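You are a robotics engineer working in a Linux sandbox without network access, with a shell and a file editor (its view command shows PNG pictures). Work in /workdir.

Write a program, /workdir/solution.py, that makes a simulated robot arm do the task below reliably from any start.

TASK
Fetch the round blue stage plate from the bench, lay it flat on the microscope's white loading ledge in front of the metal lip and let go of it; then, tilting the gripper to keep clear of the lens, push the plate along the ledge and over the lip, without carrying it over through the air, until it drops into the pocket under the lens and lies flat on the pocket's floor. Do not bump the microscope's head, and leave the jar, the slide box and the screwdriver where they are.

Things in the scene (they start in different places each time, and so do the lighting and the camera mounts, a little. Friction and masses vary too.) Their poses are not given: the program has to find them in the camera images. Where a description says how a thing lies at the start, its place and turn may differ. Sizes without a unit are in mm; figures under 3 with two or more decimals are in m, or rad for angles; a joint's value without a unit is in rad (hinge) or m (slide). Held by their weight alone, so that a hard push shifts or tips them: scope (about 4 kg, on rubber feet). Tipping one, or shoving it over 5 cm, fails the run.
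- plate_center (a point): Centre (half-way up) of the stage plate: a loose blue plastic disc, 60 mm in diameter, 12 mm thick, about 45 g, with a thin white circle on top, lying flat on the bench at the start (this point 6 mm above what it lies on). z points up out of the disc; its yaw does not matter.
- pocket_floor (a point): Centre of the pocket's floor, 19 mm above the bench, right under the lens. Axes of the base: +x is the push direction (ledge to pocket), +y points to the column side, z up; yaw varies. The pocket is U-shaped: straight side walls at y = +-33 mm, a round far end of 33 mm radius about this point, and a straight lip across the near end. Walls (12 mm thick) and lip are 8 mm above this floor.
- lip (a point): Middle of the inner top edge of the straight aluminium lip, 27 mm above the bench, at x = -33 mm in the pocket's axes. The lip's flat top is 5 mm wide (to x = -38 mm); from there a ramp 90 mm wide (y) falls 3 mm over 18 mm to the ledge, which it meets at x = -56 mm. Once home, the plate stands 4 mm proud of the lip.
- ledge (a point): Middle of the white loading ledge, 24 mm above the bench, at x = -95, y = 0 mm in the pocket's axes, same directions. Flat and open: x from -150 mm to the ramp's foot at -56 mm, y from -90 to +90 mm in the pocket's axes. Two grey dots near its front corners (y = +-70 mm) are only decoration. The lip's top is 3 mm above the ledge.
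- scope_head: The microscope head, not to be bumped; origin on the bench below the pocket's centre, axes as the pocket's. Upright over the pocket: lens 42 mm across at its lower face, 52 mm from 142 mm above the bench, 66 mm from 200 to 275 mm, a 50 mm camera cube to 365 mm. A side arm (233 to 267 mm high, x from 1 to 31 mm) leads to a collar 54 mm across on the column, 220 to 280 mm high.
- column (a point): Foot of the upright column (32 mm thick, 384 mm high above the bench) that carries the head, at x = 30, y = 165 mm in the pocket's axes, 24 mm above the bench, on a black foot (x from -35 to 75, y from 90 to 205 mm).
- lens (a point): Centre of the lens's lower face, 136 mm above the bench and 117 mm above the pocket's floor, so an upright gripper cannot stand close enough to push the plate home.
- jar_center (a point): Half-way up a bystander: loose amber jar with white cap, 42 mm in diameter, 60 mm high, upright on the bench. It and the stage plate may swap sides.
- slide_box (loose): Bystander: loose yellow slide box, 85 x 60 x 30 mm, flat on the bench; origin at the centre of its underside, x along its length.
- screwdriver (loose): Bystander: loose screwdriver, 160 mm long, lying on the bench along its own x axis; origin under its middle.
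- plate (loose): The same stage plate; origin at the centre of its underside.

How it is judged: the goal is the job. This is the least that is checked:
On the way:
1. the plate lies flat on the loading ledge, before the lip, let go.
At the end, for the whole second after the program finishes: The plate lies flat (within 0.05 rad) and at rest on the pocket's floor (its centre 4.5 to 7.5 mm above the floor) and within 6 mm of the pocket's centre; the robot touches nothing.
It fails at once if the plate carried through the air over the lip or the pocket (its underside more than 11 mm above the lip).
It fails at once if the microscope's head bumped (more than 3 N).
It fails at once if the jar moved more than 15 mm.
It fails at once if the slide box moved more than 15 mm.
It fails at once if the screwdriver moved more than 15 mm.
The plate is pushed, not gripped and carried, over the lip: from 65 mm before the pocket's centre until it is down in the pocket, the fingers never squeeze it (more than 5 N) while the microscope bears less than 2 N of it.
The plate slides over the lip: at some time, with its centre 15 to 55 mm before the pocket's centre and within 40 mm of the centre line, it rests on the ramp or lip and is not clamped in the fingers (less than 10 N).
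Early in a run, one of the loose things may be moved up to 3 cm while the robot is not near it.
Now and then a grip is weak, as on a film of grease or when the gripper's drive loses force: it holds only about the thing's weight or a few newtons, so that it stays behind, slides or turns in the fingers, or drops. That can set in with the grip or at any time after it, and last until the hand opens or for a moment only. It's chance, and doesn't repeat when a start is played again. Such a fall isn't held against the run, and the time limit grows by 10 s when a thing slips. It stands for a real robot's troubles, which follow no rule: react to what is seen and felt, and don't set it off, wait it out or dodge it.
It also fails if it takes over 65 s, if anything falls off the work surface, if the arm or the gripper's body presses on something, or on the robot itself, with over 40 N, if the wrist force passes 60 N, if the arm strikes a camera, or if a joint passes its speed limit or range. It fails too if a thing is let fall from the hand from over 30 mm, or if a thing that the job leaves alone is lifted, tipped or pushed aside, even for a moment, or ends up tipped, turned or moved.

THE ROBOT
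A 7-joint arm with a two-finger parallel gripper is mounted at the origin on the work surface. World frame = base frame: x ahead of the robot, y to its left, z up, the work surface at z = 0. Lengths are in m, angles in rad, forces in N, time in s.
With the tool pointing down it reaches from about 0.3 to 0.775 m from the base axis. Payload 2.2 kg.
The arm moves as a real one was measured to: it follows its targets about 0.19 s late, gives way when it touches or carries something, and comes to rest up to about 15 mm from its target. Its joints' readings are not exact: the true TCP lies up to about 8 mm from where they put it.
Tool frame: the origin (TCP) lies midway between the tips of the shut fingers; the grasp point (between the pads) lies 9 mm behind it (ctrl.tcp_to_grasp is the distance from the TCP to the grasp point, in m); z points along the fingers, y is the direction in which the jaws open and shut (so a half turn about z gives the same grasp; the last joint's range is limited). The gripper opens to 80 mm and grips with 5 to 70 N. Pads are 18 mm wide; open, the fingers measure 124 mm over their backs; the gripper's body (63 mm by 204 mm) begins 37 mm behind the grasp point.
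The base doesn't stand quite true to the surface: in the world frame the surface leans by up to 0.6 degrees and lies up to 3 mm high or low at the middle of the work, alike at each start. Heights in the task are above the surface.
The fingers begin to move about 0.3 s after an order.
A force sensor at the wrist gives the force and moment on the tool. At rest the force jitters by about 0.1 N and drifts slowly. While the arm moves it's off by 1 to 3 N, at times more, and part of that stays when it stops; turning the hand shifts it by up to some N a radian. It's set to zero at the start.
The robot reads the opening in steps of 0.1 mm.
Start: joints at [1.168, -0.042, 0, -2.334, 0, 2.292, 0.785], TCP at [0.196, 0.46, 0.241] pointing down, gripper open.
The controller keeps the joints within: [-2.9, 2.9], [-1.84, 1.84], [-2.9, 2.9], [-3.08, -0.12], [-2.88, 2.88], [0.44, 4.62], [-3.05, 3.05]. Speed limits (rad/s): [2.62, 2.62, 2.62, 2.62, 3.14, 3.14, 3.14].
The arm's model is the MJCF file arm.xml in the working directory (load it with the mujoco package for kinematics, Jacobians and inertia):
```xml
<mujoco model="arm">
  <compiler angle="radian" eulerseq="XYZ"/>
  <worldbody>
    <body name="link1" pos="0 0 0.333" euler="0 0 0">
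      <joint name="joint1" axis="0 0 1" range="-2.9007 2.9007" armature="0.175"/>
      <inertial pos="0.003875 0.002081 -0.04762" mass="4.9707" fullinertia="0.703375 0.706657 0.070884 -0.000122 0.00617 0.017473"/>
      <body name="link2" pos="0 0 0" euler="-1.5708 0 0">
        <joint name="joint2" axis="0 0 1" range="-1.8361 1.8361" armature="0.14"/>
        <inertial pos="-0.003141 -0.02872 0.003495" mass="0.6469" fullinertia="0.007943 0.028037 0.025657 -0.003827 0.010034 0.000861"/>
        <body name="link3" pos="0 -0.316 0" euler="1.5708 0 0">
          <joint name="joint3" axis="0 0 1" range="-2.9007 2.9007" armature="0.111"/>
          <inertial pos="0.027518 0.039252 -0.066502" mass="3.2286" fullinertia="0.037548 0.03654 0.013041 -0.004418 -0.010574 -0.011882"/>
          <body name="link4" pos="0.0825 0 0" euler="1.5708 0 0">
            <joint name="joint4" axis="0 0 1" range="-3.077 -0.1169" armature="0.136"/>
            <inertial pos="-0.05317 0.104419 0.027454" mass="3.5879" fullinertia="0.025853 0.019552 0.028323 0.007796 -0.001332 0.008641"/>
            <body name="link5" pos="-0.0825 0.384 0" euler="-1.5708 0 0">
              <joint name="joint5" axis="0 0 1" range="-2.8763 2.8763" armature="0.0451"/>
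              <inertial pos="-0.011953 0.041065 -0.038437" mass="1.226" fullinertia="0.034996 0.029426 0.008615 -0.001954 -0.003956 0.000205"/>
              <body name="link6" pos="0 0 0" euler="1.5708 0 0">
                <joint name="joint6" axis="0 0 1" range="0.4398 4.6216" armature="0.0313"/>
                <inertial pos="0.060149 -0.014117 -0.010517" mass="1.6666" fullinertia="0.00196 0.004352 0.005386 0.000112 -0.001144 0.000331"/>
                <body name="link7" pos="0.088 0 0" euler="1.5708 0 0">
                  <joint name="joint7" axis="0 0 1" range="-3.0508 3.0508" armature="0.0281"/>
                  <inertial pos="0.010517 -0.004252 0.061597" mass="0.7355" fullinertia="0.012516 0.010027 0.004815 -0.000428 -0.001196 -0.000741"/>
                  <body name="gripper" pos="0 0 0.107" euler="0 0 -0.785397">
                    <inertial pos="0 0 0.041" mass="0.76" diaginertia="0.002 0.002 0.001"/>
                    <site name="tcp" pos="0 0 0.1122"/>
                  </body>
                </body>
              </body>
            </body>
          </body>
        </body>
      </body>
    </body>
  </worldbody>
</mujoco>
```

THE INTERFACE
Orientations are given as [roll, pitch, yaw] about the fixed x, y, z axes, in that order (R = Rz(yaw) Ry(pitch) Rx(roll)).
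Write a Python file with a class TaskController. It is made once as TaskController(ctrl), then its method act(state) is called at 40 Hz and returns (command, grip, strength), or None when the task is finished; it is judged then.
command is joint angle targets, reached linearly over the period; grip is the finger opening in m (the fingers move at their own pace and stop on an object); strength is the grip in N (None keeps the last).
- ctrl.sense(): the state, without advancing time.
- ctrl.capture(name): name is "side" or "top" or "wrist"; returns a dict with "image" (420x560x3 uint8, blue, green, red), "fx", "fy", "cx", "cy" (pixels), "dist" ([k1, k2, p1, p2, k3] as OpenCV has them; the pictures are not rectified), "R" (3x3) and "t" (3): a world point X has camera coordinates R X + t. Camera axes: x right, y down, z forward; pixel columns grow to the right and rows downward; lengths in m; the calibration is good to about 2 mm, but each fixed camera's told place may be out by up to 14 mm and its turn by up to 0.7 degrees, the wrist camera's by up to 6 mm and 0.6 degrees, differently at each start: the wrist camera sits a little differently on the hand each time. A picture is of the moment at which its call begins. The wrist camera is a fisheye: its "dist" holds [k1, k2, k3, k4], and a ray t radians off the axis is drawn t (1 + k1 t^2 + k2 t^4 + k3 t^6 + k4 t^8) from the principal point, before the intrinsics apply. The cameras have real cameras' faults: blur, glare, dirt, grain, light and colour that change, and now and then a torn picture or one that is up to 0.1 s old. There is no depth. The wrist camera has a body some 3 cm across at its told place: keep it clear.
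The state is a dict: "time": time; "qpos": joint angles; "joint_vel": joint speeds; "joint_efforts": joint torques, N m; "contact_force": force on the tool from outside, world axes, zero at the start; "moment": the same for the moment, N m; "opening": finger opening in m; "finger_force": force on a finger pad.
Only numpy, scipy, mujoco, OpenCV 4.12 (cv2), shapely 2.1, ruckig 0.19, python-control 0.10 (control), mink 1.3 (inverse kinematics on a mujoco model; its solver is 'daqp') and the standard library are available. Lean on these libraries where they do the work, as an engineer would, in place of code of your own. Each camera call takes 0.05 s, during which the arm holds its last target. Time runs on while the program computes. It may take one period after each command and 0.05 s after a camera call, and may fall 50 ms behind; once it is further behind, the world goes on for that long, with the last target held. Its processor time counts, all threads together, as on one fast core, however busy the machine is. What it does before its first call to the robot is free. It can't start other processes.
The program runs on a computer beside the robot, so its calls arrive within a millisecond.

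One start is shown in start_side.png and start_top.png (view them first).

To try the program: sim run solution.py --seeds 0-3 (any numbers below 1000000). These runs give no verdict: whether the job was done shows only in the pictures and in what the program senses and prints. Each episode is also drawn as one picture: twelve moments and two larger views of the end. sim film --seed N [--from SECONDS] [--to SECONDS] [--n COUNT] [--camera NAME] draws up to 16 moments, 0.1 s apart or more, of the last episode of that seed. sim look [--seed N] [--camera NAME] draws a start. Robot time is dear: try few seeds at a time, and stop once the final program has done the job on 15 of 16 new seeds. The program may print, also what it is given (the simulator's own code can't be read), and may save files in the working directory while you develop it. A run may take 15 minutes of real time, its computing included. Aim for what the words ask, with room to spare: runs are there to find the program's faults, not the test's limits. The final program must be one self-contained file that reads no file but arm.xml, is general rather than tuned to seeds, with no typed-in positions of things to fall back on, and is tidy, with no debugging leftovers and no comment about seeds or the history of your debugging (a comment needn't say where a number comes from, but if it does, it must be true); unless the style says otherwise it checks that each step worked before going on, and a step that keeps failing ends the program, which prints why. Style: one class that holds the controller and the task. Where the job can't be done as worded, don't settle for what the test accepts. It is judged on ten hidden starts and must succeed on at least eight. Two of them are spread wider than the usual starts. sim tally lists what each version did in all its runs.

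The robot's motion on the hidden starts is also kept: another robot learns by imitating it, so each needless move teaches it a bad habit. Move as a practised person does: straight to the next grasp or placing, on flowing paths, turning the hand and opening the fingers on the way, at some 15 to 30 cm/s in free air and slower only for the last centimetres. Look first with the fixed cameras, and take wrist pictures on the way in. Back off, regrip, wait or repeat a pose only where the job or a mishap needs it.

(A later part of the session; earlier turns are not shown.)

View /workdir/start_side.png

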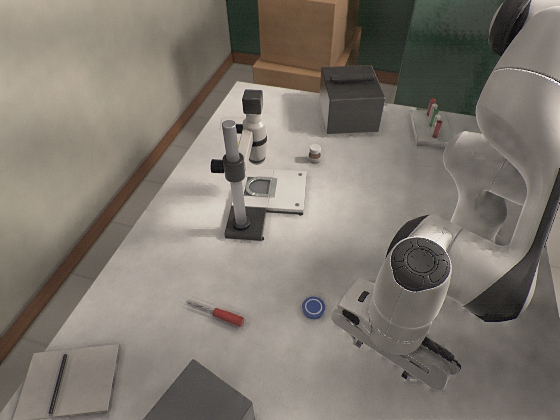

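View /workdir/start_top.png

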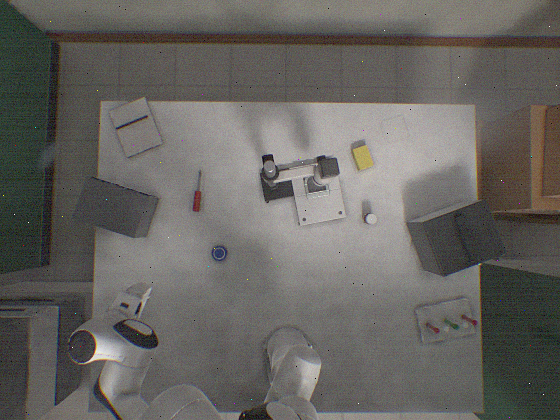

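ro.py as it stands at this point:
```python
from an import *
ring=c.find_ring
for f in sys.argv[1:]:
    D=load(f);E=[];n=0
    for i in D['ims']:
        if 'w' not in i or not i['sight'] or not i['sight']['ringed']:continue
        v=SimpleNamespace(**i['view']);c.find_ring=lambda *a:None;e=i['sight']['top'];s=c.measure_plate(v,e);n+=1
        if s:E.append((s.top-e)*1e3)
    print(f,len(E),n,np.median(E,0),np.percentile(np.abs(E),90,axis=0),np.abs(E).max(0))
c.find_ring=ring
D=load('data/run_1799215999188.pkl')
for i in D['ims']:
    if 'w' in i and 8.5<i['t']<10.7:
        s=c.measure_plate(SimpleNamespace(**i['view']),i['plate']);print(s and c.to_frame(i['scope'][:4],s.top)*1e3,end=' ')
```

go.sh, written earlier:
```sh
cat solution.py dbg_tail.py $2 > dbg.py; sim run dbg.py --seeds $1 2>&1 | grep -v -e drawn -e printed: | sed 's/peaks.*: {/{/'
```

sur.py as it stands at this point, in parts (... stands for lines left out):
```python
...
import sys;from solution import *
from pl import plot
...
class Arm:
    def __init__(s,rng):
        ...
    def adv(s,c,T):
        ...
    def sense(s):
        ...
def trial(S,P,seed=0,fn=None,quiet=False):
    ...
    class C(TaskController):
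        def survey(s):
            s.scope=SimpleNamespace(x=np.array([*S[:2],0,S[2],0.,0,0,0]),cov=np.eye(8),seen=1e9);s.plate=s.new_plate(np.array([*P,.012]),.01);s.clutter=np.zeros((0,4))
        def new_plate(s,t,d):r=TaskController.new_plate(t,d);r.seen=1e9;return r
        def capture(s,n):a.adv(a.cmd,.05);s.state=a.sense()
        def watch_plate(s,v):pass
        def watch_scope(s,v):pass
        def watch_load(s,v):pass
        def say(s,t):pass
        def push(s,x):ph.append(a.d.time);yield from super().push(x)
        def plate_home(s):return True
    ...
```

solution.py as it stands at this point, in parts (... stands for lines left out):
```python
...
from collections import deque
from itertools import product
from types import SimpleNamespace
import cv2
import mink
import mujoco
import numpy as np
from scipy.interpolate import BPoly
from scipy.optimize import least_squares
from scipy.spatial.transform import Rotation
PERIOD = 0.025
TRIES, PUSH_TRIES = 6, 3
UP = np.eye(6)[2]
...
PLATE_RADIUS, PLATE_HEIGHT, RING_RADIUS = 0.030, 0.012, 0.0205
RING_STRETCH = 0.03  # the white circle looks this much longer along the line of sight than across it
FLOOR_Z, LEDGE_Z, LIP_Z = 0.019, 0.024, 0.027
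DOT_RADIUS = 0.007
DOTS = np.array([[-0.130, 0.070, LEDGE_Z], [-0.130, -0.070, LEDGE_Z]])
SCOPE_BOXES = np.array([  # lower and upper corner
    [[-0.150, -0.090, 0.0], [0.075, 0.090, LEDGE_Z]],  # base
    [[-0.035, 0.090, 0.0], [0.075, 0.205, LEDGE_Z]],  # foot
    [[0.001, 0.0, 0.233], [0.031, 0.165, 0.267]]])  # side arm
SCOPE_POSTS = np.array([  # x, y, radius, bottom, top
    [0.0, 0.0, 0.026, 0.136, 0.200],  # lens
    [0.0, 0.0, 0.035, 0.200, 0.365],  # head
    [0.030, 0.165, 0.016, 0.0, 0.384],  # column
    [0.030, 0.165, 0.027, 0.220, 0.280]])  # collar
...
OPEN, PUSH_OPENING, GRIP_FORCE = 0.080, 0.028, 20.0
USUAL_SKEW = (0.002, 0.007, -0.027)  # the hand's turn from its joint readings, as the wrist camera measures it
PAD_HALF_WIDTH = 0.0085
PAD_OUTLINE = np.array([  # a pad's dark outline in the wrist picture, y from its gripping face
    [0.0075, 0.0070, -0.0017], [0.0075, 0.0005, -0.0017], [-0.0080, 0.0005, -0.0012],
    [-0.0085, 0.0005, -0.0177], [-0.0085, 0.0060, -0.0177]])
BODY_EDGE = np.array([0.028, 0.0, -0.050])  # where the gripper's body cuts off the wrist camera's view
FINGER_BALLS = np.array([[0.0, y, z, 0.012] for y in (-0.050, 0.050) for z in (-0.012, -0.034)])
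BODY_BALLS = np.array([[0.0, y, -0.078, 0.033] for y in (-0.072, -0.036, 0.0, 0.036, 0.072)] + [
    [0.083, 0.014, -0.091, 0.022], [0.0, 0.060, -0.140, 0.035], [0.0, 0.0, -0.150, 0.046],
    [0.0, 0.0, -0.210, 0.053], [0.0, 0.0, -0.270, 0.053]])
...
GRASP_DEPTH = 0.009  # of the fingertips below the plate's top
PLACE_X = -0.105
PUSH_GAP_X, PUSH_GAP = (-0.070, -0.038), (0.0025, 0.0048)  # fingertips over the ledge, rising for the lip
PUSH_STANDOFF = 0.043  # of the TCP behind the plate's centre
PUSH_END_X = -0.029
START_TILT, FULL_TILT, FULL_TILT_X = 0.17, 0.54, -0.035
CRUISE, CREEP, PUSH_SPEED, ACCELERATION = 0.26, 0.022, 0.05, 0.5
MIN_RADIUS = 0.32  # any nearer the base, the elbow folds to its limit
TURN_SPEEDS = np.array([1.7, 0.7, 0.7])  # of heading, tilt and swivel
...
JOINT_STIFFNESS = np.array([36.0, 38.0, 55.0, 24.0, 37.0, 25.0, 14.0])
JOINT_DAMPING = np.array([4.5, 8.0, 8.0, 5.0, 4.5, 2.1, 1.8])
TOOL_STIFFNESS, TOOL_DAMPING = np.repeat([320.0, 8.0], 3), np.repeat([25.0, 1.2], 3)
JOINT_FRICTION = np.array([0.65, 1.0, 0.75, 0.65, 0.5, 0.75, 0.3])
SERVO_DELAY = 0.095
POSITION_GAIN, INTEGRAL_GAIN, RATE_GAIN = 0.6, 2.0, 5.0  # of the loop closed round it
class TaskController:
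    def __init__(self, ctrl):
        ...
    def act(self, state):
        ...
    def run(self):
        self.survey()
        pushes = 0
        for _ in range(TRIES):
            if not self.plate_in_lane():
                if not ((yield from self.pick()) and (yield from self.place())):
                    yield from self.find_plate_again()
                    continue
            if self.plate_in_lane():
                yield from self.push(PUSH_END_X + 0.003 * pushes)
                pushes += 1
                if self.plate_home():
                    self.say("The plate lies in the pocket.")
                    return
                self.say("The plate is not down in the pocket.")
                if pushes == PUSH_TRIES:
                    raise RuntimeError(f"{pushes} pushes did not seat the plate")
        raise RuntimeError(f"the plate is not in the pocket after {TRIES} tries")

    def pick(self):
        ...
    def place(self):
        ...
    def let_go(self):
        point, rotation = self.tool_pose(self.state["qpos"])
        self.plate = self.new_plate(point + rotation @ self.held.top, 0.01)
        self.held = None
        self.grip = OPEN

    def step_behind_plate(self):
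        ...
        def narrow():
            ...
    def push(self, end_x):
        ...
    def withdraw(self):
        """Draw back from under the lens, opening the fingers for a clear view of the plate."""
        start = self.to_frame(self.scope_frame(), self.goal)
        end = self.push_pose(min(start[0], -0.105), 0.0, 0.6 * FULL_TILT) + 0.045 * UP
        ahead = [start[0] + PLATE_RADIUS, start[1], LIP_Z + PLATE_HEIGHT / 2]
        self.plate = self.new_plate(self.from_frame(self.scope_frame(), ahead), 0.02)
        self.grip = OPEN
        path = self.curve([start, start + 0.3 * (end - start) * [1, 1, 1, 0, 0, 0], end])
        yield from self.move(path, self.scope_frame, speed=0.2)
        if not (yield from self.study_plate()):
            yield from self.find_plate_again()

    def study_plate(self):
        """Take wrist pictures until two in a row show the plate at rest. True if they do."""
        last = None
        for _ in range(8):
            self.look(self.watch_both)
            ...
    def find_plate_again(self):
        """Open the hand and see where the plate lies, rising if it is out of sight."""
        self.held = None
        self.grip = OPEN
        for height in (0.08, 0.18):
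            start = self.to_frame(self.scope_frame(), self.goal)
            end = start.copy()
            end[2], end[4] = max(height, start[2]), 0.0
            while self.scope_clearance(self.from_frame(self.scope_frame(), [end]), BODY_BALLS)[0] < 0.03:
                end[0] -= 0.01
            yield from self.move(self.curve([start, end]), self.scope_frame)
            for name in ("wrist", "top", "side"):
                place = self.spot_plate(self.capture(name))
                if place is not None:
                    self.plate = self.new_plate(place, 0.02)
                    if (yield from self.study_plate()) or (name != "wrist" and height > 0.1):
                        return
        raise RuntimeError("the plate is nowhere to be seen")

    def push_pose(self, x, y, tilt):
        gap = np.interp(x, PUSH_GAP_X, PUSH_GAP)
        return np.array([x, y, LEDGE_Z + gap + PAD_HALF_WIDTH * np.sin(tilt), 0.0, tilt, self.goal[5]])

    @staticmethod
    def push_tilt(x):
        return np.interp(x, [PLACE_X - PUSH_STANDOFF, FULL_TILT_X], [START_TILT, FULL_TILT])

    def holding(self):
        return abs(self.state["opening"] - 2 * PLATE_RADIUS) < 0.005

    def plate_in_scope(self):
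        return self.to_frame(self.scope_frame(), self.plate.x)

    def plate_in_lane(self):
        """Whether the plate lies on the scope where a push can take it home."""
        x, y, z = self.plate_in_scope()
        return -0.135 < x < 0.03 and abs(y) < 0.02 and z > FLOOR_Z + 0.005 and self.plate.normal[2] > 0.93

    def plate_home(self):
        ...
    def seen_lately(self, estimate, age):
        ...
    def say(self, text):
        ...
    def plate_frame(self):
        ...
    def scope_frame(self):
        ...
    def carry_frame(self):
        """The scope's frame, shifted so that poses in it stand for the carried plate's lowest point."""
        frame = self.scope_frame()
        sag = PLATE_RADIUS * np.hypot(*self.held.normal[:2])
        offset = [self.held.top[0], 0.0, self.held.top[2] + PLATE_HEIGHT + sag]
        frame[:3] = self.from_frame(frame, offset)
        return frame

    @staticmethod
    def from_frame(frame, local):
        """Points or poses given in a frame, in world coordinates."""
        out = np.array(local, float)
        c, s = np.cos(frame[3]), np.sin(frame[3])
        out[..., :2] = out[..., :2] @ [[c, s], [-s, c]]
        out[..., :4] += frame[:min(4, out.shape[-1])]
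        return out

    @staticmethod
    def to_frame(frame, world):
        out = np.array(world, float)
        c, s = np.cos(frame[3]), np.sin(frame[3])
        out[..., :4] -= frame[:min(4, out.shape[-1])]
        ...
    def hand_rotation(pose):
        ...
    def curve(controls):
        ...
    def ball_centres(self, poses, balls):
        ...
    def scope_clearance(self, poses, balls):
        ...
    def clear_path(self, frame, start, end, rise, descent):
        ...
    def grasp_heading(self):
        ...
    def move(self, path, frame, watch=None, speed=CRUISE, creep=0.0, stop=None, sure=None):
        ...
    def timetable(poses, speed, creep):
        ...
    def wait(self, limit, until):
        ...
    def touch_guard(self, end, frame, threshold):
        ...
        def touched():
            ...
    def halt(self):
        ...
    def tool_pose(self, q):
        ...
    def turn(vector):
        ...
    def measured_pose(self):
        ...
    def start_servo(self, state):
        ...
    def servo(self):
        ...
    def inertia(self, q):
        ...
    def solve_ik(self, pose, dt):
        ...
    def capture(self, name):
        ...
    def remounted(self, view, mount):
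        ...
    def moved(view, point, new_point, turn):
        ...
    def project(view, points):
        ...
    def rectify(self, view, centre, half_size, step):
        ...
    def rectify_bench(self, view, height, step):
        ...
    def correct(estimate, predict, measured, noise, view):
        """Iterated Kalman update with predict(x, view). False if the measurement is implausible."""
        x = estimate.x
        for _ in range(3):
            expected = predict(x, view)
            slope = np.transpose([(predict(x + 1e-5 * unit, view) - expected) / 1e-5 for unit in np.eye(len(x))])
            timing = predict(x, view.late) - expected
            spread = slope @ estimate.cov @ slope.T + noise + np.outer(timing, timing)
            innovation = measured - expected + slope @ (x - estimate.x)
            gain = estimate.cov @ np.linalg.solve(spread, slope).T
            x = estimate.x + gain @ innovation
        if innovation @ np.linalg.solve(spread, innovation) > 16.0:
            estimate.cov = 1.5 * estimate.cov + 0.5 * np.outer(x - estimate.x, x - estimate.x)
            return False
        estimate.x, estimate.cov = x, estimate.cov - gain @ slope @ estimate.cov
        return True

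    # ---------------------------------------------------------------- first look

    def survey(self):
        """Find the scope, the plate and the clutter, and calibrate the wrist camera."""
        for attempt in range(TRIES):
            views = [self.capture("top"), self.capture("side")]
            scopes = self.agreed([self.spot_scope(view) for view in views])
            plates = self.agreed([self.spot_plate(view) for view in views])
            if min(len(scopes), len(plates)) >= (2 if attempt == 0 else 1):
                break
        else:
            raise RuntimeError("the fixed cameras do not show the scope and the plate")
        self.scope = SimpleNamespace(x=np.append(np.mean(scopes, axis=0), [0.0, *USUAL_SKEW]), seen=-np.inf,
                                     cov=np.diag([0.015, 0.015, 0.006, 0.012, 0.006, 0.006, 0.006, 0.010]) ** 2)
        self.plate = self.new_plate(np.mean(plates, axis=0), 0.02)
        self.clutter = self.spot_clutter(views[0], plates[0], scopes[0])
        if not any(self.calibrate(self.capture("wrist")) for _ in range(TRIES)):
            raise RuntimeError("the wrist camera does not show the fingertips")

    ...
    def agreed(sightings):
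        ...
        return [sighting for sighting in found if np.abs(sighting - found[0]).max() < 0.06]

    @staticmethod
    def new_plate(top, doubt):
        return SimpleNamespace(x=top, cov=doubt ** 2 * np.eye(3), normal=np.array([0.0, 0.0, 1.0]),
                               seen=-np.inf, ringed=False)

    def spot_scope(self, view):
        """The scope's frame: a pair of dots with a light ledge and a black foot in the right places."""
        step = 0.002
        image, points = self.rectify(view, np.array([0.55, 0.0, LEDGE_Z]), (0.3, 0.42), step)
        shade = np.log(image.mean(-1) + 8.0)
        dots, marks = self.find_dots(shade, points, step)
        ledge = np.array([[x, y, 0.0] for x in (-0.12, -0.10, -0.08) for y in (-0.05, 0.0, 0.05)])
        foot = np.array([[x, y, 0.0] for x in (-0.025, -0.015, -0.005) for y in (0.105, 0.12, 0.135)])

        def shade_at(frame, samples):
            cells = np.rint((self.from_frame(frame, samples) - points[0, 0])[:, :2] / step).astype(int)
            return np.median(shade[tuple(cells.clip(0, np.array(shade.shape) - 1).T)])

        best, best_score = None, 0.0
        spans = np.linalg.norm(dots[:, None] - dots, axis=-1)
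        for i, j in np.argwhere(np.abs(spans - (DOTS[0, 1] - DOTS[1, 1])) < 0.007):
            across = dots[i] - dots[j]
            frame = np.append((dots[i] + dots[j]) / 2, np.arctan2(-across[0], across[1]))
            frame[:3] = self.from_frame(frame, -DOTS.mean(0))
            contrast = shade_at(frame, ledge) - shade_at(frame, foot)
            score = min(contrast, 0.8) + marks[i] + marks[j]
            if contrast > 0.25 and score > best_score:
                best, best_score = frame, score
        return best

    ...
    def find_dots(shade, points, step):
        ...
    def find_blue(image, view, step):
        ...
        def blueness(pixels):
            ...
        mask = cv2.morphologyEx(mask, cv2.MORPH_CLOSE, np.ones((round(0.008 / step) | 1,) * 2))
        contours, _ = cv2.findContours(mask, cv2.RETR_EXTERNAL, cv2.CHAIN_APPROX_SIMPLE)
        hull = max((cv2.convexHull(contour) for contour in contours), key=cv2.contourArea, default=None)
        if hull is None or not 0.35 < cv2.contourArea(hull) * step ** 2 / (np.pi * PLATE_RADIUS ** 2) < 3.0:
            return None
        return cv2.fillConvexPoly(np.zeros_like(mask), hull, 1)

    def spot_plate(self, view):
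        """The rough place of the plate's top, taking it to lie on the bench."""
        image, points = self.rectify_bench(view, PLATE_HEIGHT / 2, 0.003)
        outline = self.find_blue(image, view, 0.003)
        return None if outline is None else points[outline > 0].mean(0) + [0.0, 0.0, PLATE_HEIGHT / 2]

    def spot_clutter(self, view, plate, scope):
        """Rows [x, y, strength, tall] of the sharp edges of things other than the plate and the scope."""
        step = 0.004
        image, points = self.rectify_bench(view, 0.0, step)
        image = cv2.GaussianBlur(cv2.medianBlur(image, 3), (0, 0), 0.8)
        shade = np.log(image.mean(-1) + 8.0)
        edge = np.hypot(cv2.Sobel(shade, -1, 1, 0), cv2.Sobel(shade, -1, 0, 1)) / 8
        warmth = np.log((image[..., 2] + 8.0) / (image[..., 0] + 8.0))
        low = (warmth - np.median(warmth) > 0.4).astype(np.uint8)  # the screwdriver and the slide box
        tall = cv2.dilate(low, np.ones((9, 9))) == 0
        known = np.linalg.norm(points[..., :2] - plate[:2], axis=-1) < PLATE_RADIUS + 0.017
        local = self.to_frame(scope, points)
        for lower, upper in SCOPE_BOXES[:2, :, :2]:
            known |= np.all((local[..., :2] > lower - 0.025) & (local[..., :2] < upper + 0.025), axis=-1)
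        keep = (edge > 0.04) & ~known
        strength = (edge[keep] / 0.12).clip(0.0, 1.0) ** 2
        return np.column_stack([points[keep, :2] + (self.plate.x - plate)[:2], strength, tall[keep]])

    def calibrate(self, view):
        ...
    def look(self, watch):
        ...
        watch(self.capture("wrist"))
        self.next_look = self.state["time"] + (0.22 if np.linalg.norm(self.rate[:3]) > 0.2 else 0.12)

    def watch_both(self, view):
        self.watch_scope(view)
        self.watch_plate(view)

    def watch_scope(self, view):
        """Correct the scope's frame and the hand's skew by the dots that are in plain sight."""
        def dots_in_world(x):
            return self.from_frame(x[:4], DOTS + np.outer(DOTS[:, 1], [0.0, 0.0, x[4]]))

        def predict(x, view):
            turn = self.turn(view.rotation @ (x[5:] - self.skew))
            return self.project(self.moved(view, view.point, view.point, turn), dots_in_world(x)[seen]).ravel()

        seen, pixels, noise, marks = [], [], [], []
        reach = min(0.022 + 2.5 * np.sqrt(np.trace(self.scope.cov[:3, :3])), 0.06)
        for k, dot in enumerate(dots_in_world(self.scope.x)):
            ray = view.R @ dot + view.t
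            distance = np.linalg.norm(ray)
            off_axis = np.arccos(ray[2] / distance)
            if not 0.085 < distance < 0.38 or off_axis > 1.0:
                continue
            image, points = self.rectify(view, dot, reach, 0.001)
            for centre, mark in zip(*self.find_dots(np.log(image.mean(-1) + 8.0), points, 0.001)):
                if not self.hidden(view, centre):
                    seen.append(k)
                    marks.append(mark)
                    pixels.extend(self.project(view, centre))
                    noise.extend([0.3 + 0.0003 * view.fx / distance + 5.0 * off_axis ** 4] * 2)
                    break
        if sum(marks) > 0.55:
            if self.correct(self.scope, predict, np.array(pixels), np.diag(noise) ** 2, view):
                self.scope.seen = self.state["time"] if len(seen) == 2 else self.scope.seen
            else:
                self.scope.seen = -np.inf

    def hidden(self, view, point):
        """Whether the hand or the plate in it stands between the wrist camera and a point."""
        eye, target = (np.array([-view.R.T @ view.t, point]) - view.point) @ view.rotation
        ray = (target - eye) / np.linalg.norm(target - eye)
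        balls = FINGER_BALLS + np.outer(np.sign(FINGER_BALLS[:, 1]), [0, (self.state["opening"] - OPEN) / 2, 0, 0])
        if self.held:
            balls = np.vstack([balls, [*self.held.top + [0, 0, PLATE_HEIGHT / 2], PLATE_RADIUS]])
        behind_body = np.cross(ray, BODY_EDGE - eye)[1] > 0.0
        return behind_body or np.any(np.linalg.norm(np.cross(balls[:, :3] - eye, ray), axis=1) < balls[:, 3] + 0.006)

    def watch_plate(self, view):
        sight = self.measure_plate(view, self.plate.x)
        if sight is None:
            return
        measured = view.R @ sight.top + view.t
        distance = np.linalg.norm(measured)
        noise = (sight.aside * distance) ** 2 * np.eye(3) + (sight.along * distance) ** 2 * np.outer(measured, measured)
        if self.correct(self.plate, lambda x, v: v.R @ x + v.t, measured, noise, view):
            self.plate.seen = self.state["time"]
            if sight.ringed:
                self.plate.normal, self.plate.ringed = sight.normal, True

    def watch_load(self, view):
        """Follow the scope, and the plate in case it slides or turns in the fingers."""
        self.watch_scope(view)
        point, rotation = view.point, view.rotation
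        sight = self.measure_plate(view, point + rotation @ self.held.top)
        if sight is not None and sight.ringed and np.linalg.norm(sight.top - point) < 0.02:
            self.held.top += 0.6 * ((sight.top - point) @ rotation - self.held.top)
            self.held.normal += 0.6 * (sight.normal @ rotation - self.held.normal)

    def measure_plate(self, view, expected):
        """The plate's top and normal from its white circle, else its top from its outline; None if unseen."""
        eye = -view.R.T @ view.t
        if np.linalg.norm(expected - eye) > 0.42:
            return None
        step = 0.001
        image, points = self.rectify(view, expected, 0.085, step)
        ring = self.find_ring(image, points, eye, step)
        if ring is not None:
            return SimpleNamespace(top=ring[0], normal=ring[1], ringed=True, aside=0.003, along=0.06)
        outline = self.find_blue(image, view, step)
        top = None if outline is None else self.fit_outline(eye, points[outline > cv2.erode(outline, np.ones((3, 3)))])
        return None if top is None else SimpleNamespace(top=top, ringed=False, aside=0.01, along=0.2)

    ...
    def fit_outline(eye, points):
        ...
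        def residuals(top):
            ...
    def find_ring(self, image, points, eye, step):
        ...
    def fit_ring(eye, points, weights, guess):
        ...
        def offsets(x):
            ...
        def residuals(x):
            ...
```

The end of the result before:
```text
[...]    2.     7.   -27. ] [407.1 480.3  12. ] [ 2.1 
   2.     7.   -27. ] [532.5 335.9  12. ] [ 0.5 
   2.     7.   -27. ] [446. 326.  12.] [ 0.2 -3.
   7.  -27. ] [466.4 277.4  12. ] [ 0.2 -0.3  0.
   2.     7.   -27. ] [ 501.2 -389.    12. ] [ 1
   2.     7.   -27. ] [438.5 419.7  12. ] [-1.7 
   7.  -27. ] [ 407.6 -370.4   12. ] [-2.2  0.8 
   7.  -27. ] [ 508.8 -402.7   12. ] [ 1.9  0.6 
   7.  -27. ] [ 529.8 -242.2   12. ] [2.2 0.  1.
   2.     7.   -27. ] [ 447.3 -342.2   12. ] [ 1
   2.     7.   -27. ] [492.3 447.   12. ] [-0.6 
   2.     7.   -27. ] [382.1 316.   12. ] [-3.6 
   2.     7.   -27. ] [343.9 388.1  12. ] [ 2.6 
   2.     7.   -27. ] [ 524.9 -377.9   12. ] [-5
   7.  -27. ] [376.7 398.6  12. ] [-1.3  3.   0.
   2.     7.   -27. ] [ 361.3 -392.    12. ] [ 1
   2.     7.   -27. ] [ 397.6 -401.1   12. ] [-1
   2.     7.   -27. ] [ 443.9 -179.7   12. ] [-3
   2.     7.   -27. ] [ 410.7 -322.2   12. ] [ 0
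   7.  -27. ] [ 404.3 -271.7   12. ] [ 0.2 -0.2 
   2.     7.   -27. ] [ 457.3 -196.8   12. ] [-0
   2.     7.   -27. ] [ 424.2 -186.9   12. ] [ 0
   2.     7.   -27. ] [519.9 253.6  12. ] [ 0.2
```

```bash
cd /workdir; python - <<'E'
s=open('solution.py').read()
def rep(a,b,n=1):
    global s
    assert s.count(a)>=1,a
    s=s.replace(a,b)
rep("""        top = None if outline is None else self.fit_outline(eye, points[outline > cv2.erode(outline, np.ones((3, 3)))])
""","""        if outline is None:
            return None
        edges = cv2.Canny(cv2.GaussianBlur(image[..., 2], (0, 0), 0.8).astype(np.uint8), 10, 20, L2gradient=True) > 0
        edges &= cv2.dilate(outline, np.ones((5, 5))) > cv2.erode(outline, np.ones((3, 3)))
        top = self.fit_outline(eye, points[edges]) if edges.sum() > 100 else None
""")
open('solution.py','w').write(s)
E
python ro.py data/run_17992156*.pkl data/run_17992158*.pkl data/run_1799215311707.pkl data/run_17992155[35]*.pkl
```

```text
data/run_1799215693463.pkl 23 25 [ 0.8  0.  -1.5] [1.7 1.2 3.6] [2.2 1.7 4.8]
data/run_1799215694530.pkl 22 25 [-0.4  0.1  0.5] [3.  1.3 2.2] [4.  2.1 5.4]
data/run_1799215695349.pkl 17 20 [-0.1  0.3 -0.8] [2.9 2.  1.7] [4.1 3.  2.3]
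data/run_1799215697218.pkl 15 24 [ 0.  -0.1 -0.8] [0.5 1.3 1.2] [1.3 3.2 2.5]
data/run_1799215860297.pkl 28 32 [-0.4  0.5 -0.2] [2.  2.  2.2] [ 4.8  5.5 10.7]
data/run_1799215311707.pkl 9 11 [ 0.4 -0.8 -0.6] [0.9 1.3 1.9] [1.4 2.  2.6]
data/run_1799215536673.pkl 16 23 [-3.1  0.4  3.4] [ 8.3  4.5 12. ] [17.7 10.4 24.7]
data/run_1799215537070.pkl 10 23 [ 0.3 -0.3 -0.9] [1.3 1.2 2.6] [1.8 2.5 4.7]
data/run_1799215537923.pkl 19 22 [ 0.5  0.  -0.9] [1.6 1.5 2.9] [1.8 2.3 3.8]
data/run_1799215539359.pkl 16 18 [ 0.4 -0.  -0.8] [1.1 1.5 2.7] [1.5 3.8 3.5]
data/run_1799215551911.pkl 9 21 [0.3 0.4 0.3] [1.  2.  2.3] [1.8 3.9 3.5]
data/run_1799215555473.pkl 13 20 [-0.1  0.1 -0.5] [0.4 0.5 0.9] [1.3 1.6 1.7]
[-106.4 -145.7   10.8] [-106.3 -145.8   10.5] [-106.3 -145.7   10.6] [-106.1 -145.7   10.2] [-105.3 -145.9    9.2] [-104.8 -146.1    8.3] [-105.8 -145.6    9.1] [-106.2 -144.9    9.3] [-107.  -144.6    9.7] [-107.1 -144.8    9.7] [-107.2 -145.     9.8] [-107.  -145.     9.5] [-107.1 -145.2    9.4]
```

```bash
cd /workdir; sed 's/abs(y)<.17/abs(y)<.155/' inj_c.py > inj_e.py; sh go.sh 18 inj_c.py; sh go.sh 21-24 inj_e.py
```

```text
seed 18: ran (47.14 s, 0.54 s of it while the program computed)
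  {'wrist_N': 5.98, 'joint_speed': 0.62}
    inject 7.42
      7.8 s  The plate slipped from the fingers.
     25.3 s  The plate is not down in the pocket.
     35.6 s  The plate is not down in the pocket.
     45.5 s  The plate is not down in the pocket.
    Giving up: 3 pushes did not seat the plate
    data/run_1799216185863.pkl [(0.35, 5.45, False), (6.0, 7.83, True), (7.83, 8.47, False), (8.72, 11.2, False), (11.75, 13.97, True), (14.35, 15.25, False), (15.32, 18.0, False), (18.0, 19.2, False), (19.8, 21.15, False), (23.1, 24.32, False), (25.3, 27.18, False), (27.18, 27.93, False), (27.93, 29.15, False), (29.75, 31.1, False), (33.05, 34.27, False), (35.58, 37.45, False), (37.45, 38.17, False), (38.17, 39.4, False), (40.0, 41.35, False), (43.3, 44.52, False)]
    final [-9.7  0.8 40.3] [0. 0.] skew [  3.5   2.7  21.3 -29.6] scope [ 624.2   44.4    4.9 -254.4]
1 run
seed 21: ran (20.15 s, 0.38 s of it while the program computed)
  {'wrist_N': 4.86, 'joint_speed': 0.62}
    inject 6.05
      6.5 s  The plate slipped from the fingers.
     18.7 s  The plate lies in the pocket.
    data/run_1799216217233.pkl [(0.35, 4.97, False), (5.53, 6.5, True), (6.5, 7.12, False), (7.3, 10.38, False), (10.93, 13.38, True), (13.76, 14.66, False), (14.73, 17.41, False), (17.41, 18.61, False)]
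    final [ 1.8  0.4 32.7] [-20.4  -5.6] skew [  0.9   1.    4.4 -26.5] scope [ 674.3  -71.6    1.6 -252. ]
seed 22: ran (18.14 s, 0.32 s of it while the program computed)
  {'wrist_N': 4.54, 'joint_speed': 0.47}
    inject 5.66
      6.1 s  The plate slipped from the fingers.
     16.7 s  The plate lies in the pocket.
    data/run_1799216214956.pkl [(0.36, 5.11, False), (5.66, 6.11, True), (6.11, 6.86, False), (7.03, 8.73, False), (9.28, 11.38, True), (11.76, 12.66, False), (12.73, 15.41, False), (15.41, 16.61, False)]
    final [ 1.9 -0.1 30.9] [-7.9  0.5] skew [ -1.5   1.7   8.8 -24.4] scope [ 681.4 -148.1   -0.6   85.8]
seed 23: ran (18.87 s, 0.32 s of it while the program computed)
  {'wrist_N': 4.63, 'joint_speed': 0.62}
    inject 5.45
      5.8 s  The plate slipped from the fingers.
     17.4 s  The plate lies in the pocket.
    data/run_1799216221002.pkl [(0.35, 3.95, False), (4.5, 5.85, True), (5.85, 6.45, False), (6.62, 9.07, False), (9.62, 12.1, True), (12.47, 13.38, False), (13.47, 16.12, False), (16.12, 17.32, False)]
    final [ 1.1  0.  32.9] [-14.9   0.5] skew [ -1.    7.4   8.8 -27. ] scope [ 586.7  -84.4    0.1 -241.7]
seed 24: ran (12.45 s, 0.28 s of it while the program computed)
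  {'wrist_N': 44.88, 'joint_speed': 0.63}
    inject 6.28
      6.7 s  The plate slipped from the fingers.
    Giving up: the hand ran into something
    data/run_1799216207657.pkl [(0.36, 4.38, False), (4.93, 6.73, True), (6.73, 7.43, False), (7.61, 9.23, False)]
    final [-84.1 105.9  78.8] [-49.9  -8.6] skew [  1.1 -16.3 -46.8 132. ] scope [623.7 -48.1 -42.1  90.9]
4 run
```

```bash
cd /workdir; python an.py data/run_1799216185863.pkl 17 26 >/dev/null; cp m_w.png r1.png; python an.py data/run_1799216207657.pkl 5.5 13 | cut -c1-190; python -c "
import cv2,numpy as np
cv2.imwrite('m_w.png',np.vstack([cv2.imread('m_w.png'),cv2.imread('r1.png')[240:480]]))"; ls -t pics/*_24.png | head -1 | xargs -I{} cp {} r2.png
```

View /workdir/m_w.png

```text
5.78 0.011 load tcp [-117.4  329.3   57.7] S 0 [628.6 -14.   -0.    6.6   0.    2.    7.  -27. ] P 0 [-117.8  328.7   67.6] [ 1.8 -2.3] 1 [ 0.2 -0.  -9.6]
6.06 0.011 load tcp [-115.6  262.    64.1] S 0 [628.6 -14.   -0.    6.6   0.    2.    7.  -27. ] P 0 [-116.   261.6   73.8] [ 2.  -2.9] 1 [ 0.4 -0.  -9.7]
6.33 0.028 load tcp [-119.6  194.2   62.7] S 0 [635.9 -21.8   3.    6.9   0.1   1.4   6.7 -26.3] P 0 [-120.   193.9   72.5] [ 4.  -0.6] 1 [ 0.5 -0.  -9.8]
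6.61 0.027 load tcp [-114.4  121.6   63. ] S 0 [636.2 -22.5   2.5   7.    0.1   1.5   6.8 -26.3] P 0 [-115.1  121.4   73.1] [7.9 1.7] 1 [  0.7   0.  -10. ]
7.53 0.041 both tcp [-116.7   45.9   79.5] S 0 [636.2 -22.5   2.5   7.    0.1   1.5   6.8 -26.3] P 1 [-106.8   73.1   32.3] [ 53.9 -38.2] 1 
7.61 0.045 both tcp [-100.6   79.2  130. ] S 1 [626.6 -47.  -48.   92.    0.9 -18.3 -52.9 137.2] P 1 [-89.  105.1  84.5] [12.8  6.5] 1 
7.78 0.035 both tcp [-101.9   79.2  129.8] S 0 [626.6 -47.  -48.   92.    0.9 -18.3 -52.9 137.2] P 1 [-85.6 104.6  84.8] [-29.4   0.7] 1 
7.96 0.041 both tcp [-102.5   85.7  132.8] S 0 [626.9 -46.4 -48.7  94.9   0.7 -18.1 -52.4 141.5] P 1 [-84.9 103.6  85.8] [-29.7  -2.7] 1 
8.13 0.031 both tcp [-100.2  100.   120. ] S 0 [625.9 -47.  -46.7  92.4   0.9 -18.8 -51.1 135.7] P 1 [-85.5 103.6  84.4] [-42.1   0.8] 1 
8.31 0.031 both tcp [-87.5 101.9 101.2] S 0 [624.6 -47.5 -44.7  90.8   1.1 -18.1 -48.6 133. ] P 1 [-85.7 105.6  82. ] [-49.9  -8.6] 1 
9.83 0.031 load tcp [-85.5 105.4  72.5] S 0 [624.6 -47.5 -44.7  90.8   1.1 -18.1 -48.6 133. ] P 0 [-87.6 105.3  81.1] [-63.2 -18.7] 1 [ 1.  -0.2 -8.7]
10.01 0.030 load tcp [-85.3 105.4  72.9] S 0 [624.6 -47.5 -44.7  90.8   1.1 -18.1 -48.6 133. ] P 0 [-87.3 105.3  81.6] [-63.1 -19.2] 1 [ 1.6 -0.2 -8.7]
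10.18 0.032 load tcp [-81.  102.2  82.4] S 0 [623.  -48.1 -42.7  89.7   1.3 -16.7 -45.8 131.7] P 0 [-83.  102.   90.9] [-70.2 -21.5] 1 [ 1.9 -0.2 -8.6]
10.36 0.029 load tcp [-90.   79.4  87.9] S 0 [623.7 -48.1 -42.1  90.9   1.1 -16.3 -46.8 132. ] P 0 [-92.   79.2  96.4] [-61.6 -21.2] 1 [ 1.9 -0.2 -8.6]
10.53 0.029 load tcp [-104.1   48.8   80.7] S 0 [623.7 -48.1 -42.1  90.9   1.1 -16.3 -46.8 132. ] P 0 [-106.1   48.7   89.3] [-59.5 -16.6] 1 [ 2.  -0.2 -8.6]
10.71 0.034 load tcp [-108.5   26.6   72.2] S 0 [623.7 -48.1 -42.1  90.9   1.1 -16.3 -46.8 132. ] P 0 [-110.5   26.4   80.7] [-59.  -23.5] 1 [ 2.  -0.2 -8.5]
10.88 0.042 load tcp [-102.4   10.9   68.1] S 0 [623.7 -48.1 -42.1  90.9   1.1 -16.3 -46.8 132. ] P 0 [-104.6   10.8   77.5] [-55.9 -15. ] 1 [ 2.1 -0.2 -9.1]
11.06 0.040 load tcp [-97.5   5.2  66.9] S 0 [623.7 -48.1 -42.1  90.9   1.1 -16.3 -46.8 132. ] P 0 [-100.3    5.3   77.7] [-51.7 -18.1] 1 [  2.4  -0.  -10.1]
```

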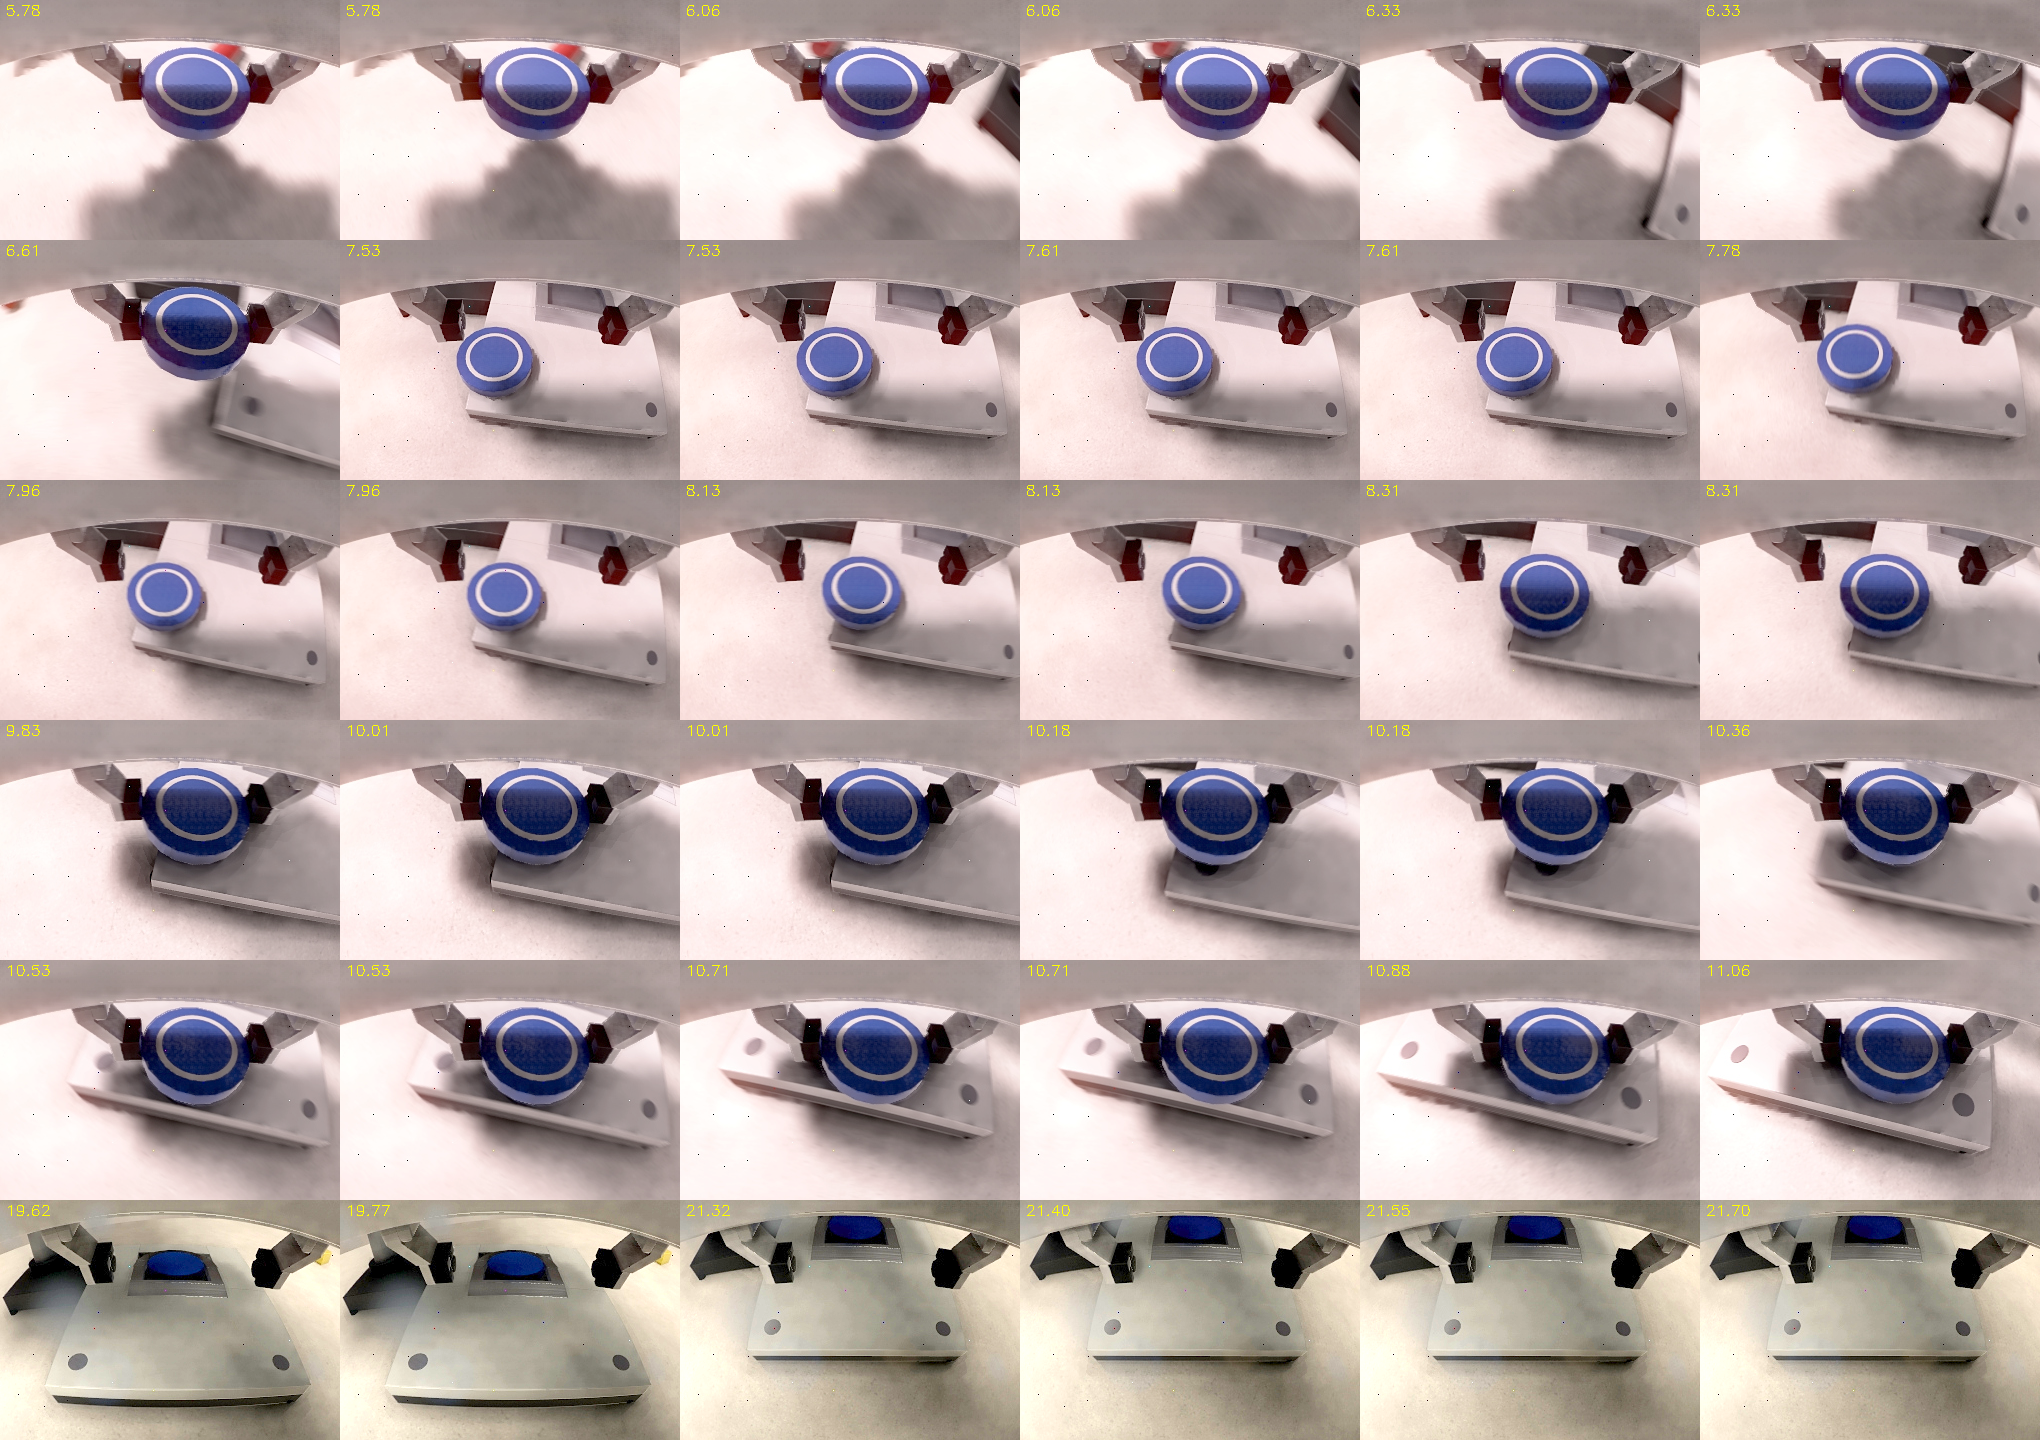

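```bash
cd /workdir; python - <<'E'
s=open('solution.py').read()
def rep(a,b,n=1):
    global s
    assert s.count(a)>=1,a
    s=s.replace(a,b)
rep("            estimate.cov = 1.5 * estimate.cov + 0.5 * np.outer(x - estimate.x, x - estimate.x)\n","")
rep('''    # ---------------------------------------------------------------- first look''','''    @staticmethod
    def distrust(estimate):
        """After a contradiction, go part of the way back to the first doubt, and never beyond it."""
        estimate.cov = estimate.cov + 0.3 * (estimate.first_cov - estimate.cov)
        estimate.seen = -np.inf

    # ---------------------------------------------------------------- first look''')
a=s.index("        self.scope = SimpleNamespace(x=np.append");b=s.index("        self.plate = self.new_plate(np.mean")
s=s[:a]+'''        self.scope = self.new_estimate([*np.mean(scopes, axis=0), 0.0, *USUAL_SKEW],
                                       [0.015, 0.015, 0.006, 0.012, 0.006, 0.006, 0.006, 0.010])
'''+s[b:]
a=s.index("    @staticmethod\n    def new_plate");b=s.index("    def spot_scope")
s=s[:a]+'''    @staticmethod
    def new_estimate(x, doubts, **extras):
        cov = np.diag(doubts) ** 2
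        return SimpleNamespace(x=np.array(x), cov=cov, first_cov=cov, seen=-np.inf, **extras)

    def new_plate(self, top):
        return self.new_estimate(top, [0.02] * 3, normal=UP[:3], ringed=False)

'''+s[b:]
rep("axis=0), 0.02)","axis=0))");rep("self.held.top, 0.01)","self.held.top)");rep("ahead), 0.02)","ahead))");rep("(place, 0.02)","(place)")
a=s.index("    def watch_scope");b=s.index("    def watch_plate")
s=s[:a]+'''    def watch_scope(self, view):
        """Correct the scope's frame and the hand's skew by the dots that are in plain sight."""
        left, right = (self.sight_dot(view, k) for k in range(2))
        for pair in product(left, right):
            if self.correct_scope(view, pair):
                self.scope.seen = self.state["time"]
                return
        clear = [dots[0] for dots in (left, right) if dots and dots[0].mark > 0.55]
        if clear and (len(clear) == 2 or not self.correct_scope(view, clear)):
            self.distrust(self.scope)

    def dots_in_world(self, x):
        return self.from_frame(x[:4], DOTS + np.outer(DOTS[:, 1], [0.0, 0.0, x[4]]))

    def sight_dot(self, view, index):
        """The two likeliest sightings of one of the dots, best first."""
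        dot = self.dots_in_world(self.scope.x)[index]
        ray = view.R @ dot + view.t
        distance = np.linalg.norm(ray)
        off_axis = np.arccos(ray[2] / distance)
        if not 0.085 < distance < 0.38 or off_axis > 1.0:
            return []
        reach = min(0.022 + 2.5 * np.sqrt(np.trace(self.scope.cov[:3, :3])), 0.06)
        image, points = self.rectify(view, dot, reach, 0.001)
        noise = 0.3 + 0.0003 * view.fx / distance + 5.0 * off_axis ** 4
        return [SimpleNamespace(index=index, pixel=self.project(view, centre), mark=mark, noise=noise)
                for centre, mark in zip(*self.find_dots(np.log(image.mean(-1) + 8.0), points, 0.001))
                if not self.hidden(view, centre)][:2]

    def correct_scope(self, view, dots):
        def predict(x, view):
            turned = self.moved(view, view.point, view.point, self.turn(view.rotation @ (x[5:] - self.skew)))
            return self.project(turned, self.dots_in_world(x)[[dot.index for dot in dots]]).ravel()

        noise = np.diag(np.repeat([dot.noise for dot in dots], 2)) ** 2
        return self.correct(self.scope, predict, np.ravel([dot.pixel for dot in dots]), noise, view)

    def hidden(self, view, point):
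        """Whether the hand or the plate stands between the wrist camera and a point."""
        eye, target, plate = (np.array([-view.R.T @ view.t, point, self.plate.x]) - view.point) @ view.rotation
        ray = (target - eye) / np.linalg.norm(target - eye)
        fingers = FINGER_BALLS + np.outer(np.sign(FINGER_BALLS[:, 1]), [0, (self.state["opening"] - OPEN) / 2, 0, 0])
        plate = (self.held.top if self.held else plate) + [0.0, 0.0, PLATE_HEIGHT / 2]
        balls = np.vstack([fingers, [*plate, PLATE_RADIUS]])
        behind_body = np.cross(ray, BODY_EDGE - eye)[1] > 0.0
        return behind_body or np.any(np.linalg.norm(np.cross(balls[:, :3] - eye, ray), axis=1) < balls[:, 3] + 0.006)

'''+s[b:]
rep("""                self.plate.normal, self.plate.ringed = sight.normal, True
""","""                self.plate.normal, self.plate.ringed = sight.normal, True
        else:
            self.distrust(self.plate)
""")
rep("""        self.watch_scope(view)
        self.watch_plate(view)
""","""        self.watch_plate(view)
        self.watch_scope(view)
""")
# upside-down plate
rep("""                if self.plate_home():
                    self.say("The plate lies in the pocket.")
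                    return
                self.say("The plate is not down in the pocket.")
""","""                if self.plate_home():
                    self.say("The plate lies in the pocket.")
                    return
                if pushes > 1 and not self.plate.ringed and np.hypot(*self.plate_in_scope()[:2]) < 0.015:
                    self.say("The plate is at the pocket, but without its white circle I cannot see that it is level.")
                    return
                self.say("The plate is not seen to be down in the pocket.")
""")
rep("""        if not (yield from self.study_plate()):
            yield from self.find_plate_again()
""","""        yield from self.study_plate()
        if not self.plate.ringed:
            place = self.spot_plate(self.capture("wrist"), FLOOR_Z + PLATE_HEIGHT + self.scope.x[2])
            if place is None:
                yield from self.find_plate_again()
            else:
                self.plate = self.new_plate(place)
""")
a=s.index("    def spot_plate");b=s.index("    def spot_clutter")
s=s[:a]+'''    def spot_plate(self, view, height=PLATE_HEIGHT):
        """The rough place of the plate's top, taking it to be at the given height."""
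        image, points = self.rectify_bench(view, height, 0.003)
        outline = self.find_blue(image, view, 0.003)
        return None if outline is None else points[outline > 0].mean(0)

'''+s[b:]
open('solution.py','w').write(s)
s=open('sur.py').read()
rep("s.new_plate(np.array([*P,.012]),.01)","s.new_plate(np.array([*P,.012]))");rep("def new_plate(s,t,d):r=TaskController.new_plate(t,d);r.seen=1e9;","def new_plate(s,t):r=super().new_plate(t);r.seen=1e9;r.ringed=True;")
open('sur.py','w').write(s)
E
python sur.py | cut -c1-200; sh go.sh 24 inj_e.py;  sh go.sh 18 inj_c.py
```

```text
(0.65, 0.04, 0.26) (0.48, 0.3) T 11.0 vmax [0.89 0.52 0.49 0.67 0.41 0.94 1.81] lim 0.64 emax [2.87 4.88 1.95] push [1.06 0.33 0.54] clear 0.018 ik 0.0012
(0.53, 0, 0) (0.47, 0.27) T 10.7 vmax [0.56 0.67 0.03 0.72 0.   0.97 1.59] lim 0.24 emax [3.15 4.14 1.55] push [1.17 1.21 0.58] clear 0.017 ik 0.0012
(0.5, 0, 0) (0.4, -0.3) T 12.4 vmax [0.73 0.72 0.03 0.59 0.   1.   1.3 ] lim 0.13 emax [3.14 6.32 2.37] push [1.12 0.7  1.74] clear 0.018 ik 0.0013
(0.53, -0.15, 0.3) (0.4, 0.3) T 11.7 vmax [1.81 0.51 1.16 0.54 0.77 0.9  1.88] lim 0.33 emax [2.41 3.74 1.52] push [1.16 0.4  0.39] clear 0.017 ik 0.0010
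(0.52, -0.18, 0.4) (0.36, -0.42) T 13.0 vmax [1.   0.69 1.1  0.65 0.94 0.7  1.09] lim 0.12 emax [2.61 5.64 2.  ] push [0.98 0.97 0.51] clear 0.017 ik 0.0012
(0.52, 0.18, -0.4) (0.52, -0.4) T 14.1 vmax [1.45 0.68 0.84 0.83 0.63 0.69 1.12] lim 0.23 emax [2.25 5.15 2.22] push [0.94 1.44 0.78] clear 0.017 ik 0.0012
(0.72, -0.18, 0.4) (0.53, 0.4) T 12.3 vmax [0.93 0.57 0.56 0.61 0.59 0.75 1.8 ] lim 0.41 emax [2.97 4.57 1.99] push [0.93 1.06 0.99] clear 0.017 ik 0.0012
(0.72, 0.18, 0.4) (0.4, -0.2) T 12.5 vmax [0.73 0.72 0.29 0.8  0.23 0.97 1.47] lim 0.15 emax [2.12 5.3  1.95] push [0.88 0.86 0.47] clear 0.018 ik 0.0014
(0.53, -0.15, -0.3) (0.55, -0.35) T 13.0 vmax [0.82 0.74 0.14 1.03 0.07 0.96 1.14] lim 0.07 emax [2.9  5.49 2.72] push [0.88 0.2  1.73] clear -0.019 ik 0.0011
(0.53, 0.12, 0.3) (0.5, 0.42) T 11.2 vmax [0.87 0.66 0.37 1.01 0.19 0.97 1.49] lim 0.24 emax [3.54 2.44 2.67] push [1.01 0.55 2.05] clear 0.018 ik 0.0013
seed 24: ran (18.06 s, 0.31 s of it while the program computed)
  {'wrist_N': 4.69, 'joint_speed': 0.63}
    inject 6.3
      6.8 s  The plate slipped from the fingers.
     16.6 s  The plate lies in the pocket.
    data/run_1799216326511.pkl [(0.35, 4.4, False), (4.95, 6.75, True), (6.75, 7.45, False), (7.62, 9.22, False), (9.78, 11.3, True), (11.68, 12.57, False), (12.65, 15.32, False), (15.32, 16.52, False)]
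    final [ 1.2 -0.  31.8] [-10.7   4.9] skew [ -0.6   0.9   8.9 -27.9] scope [634.8 -25.4   0.5   0.8]
1 run
seed 18: ran (25.05 s, 0.3 s of it while the program computed)
  {'wrist_N': 6.0, 'joint_speed': 0.62}
    inject 7.38
      7.8 s  The plate slipped from the fingers.
     19.8 s  The plate is not seen to be down in the pocket.
     23.6 s  The plate is at the pocket, but without its white circle I cannot see that it is level.
    data/run_1799216365370.pkl [(0.33, 5.41, False), (5.96, 7.78, True), (7.78, 8.43, False), (8.61, 11.13, False), (11.68, 13.93, True), (14.31, 15.21, False), (15.28, 17.96, False), (17.96, 19.16, False), (19.81, 21.13, False), (21.13, 21.78, False), (21.78, 23.01, False)]
    final [ 0.4  0.2 31. ] [0. 0.] skew [  2.6   4.2  10.2 -28.9] scope [ 623.8   43.9    2.4 -256.6]
1 run
```

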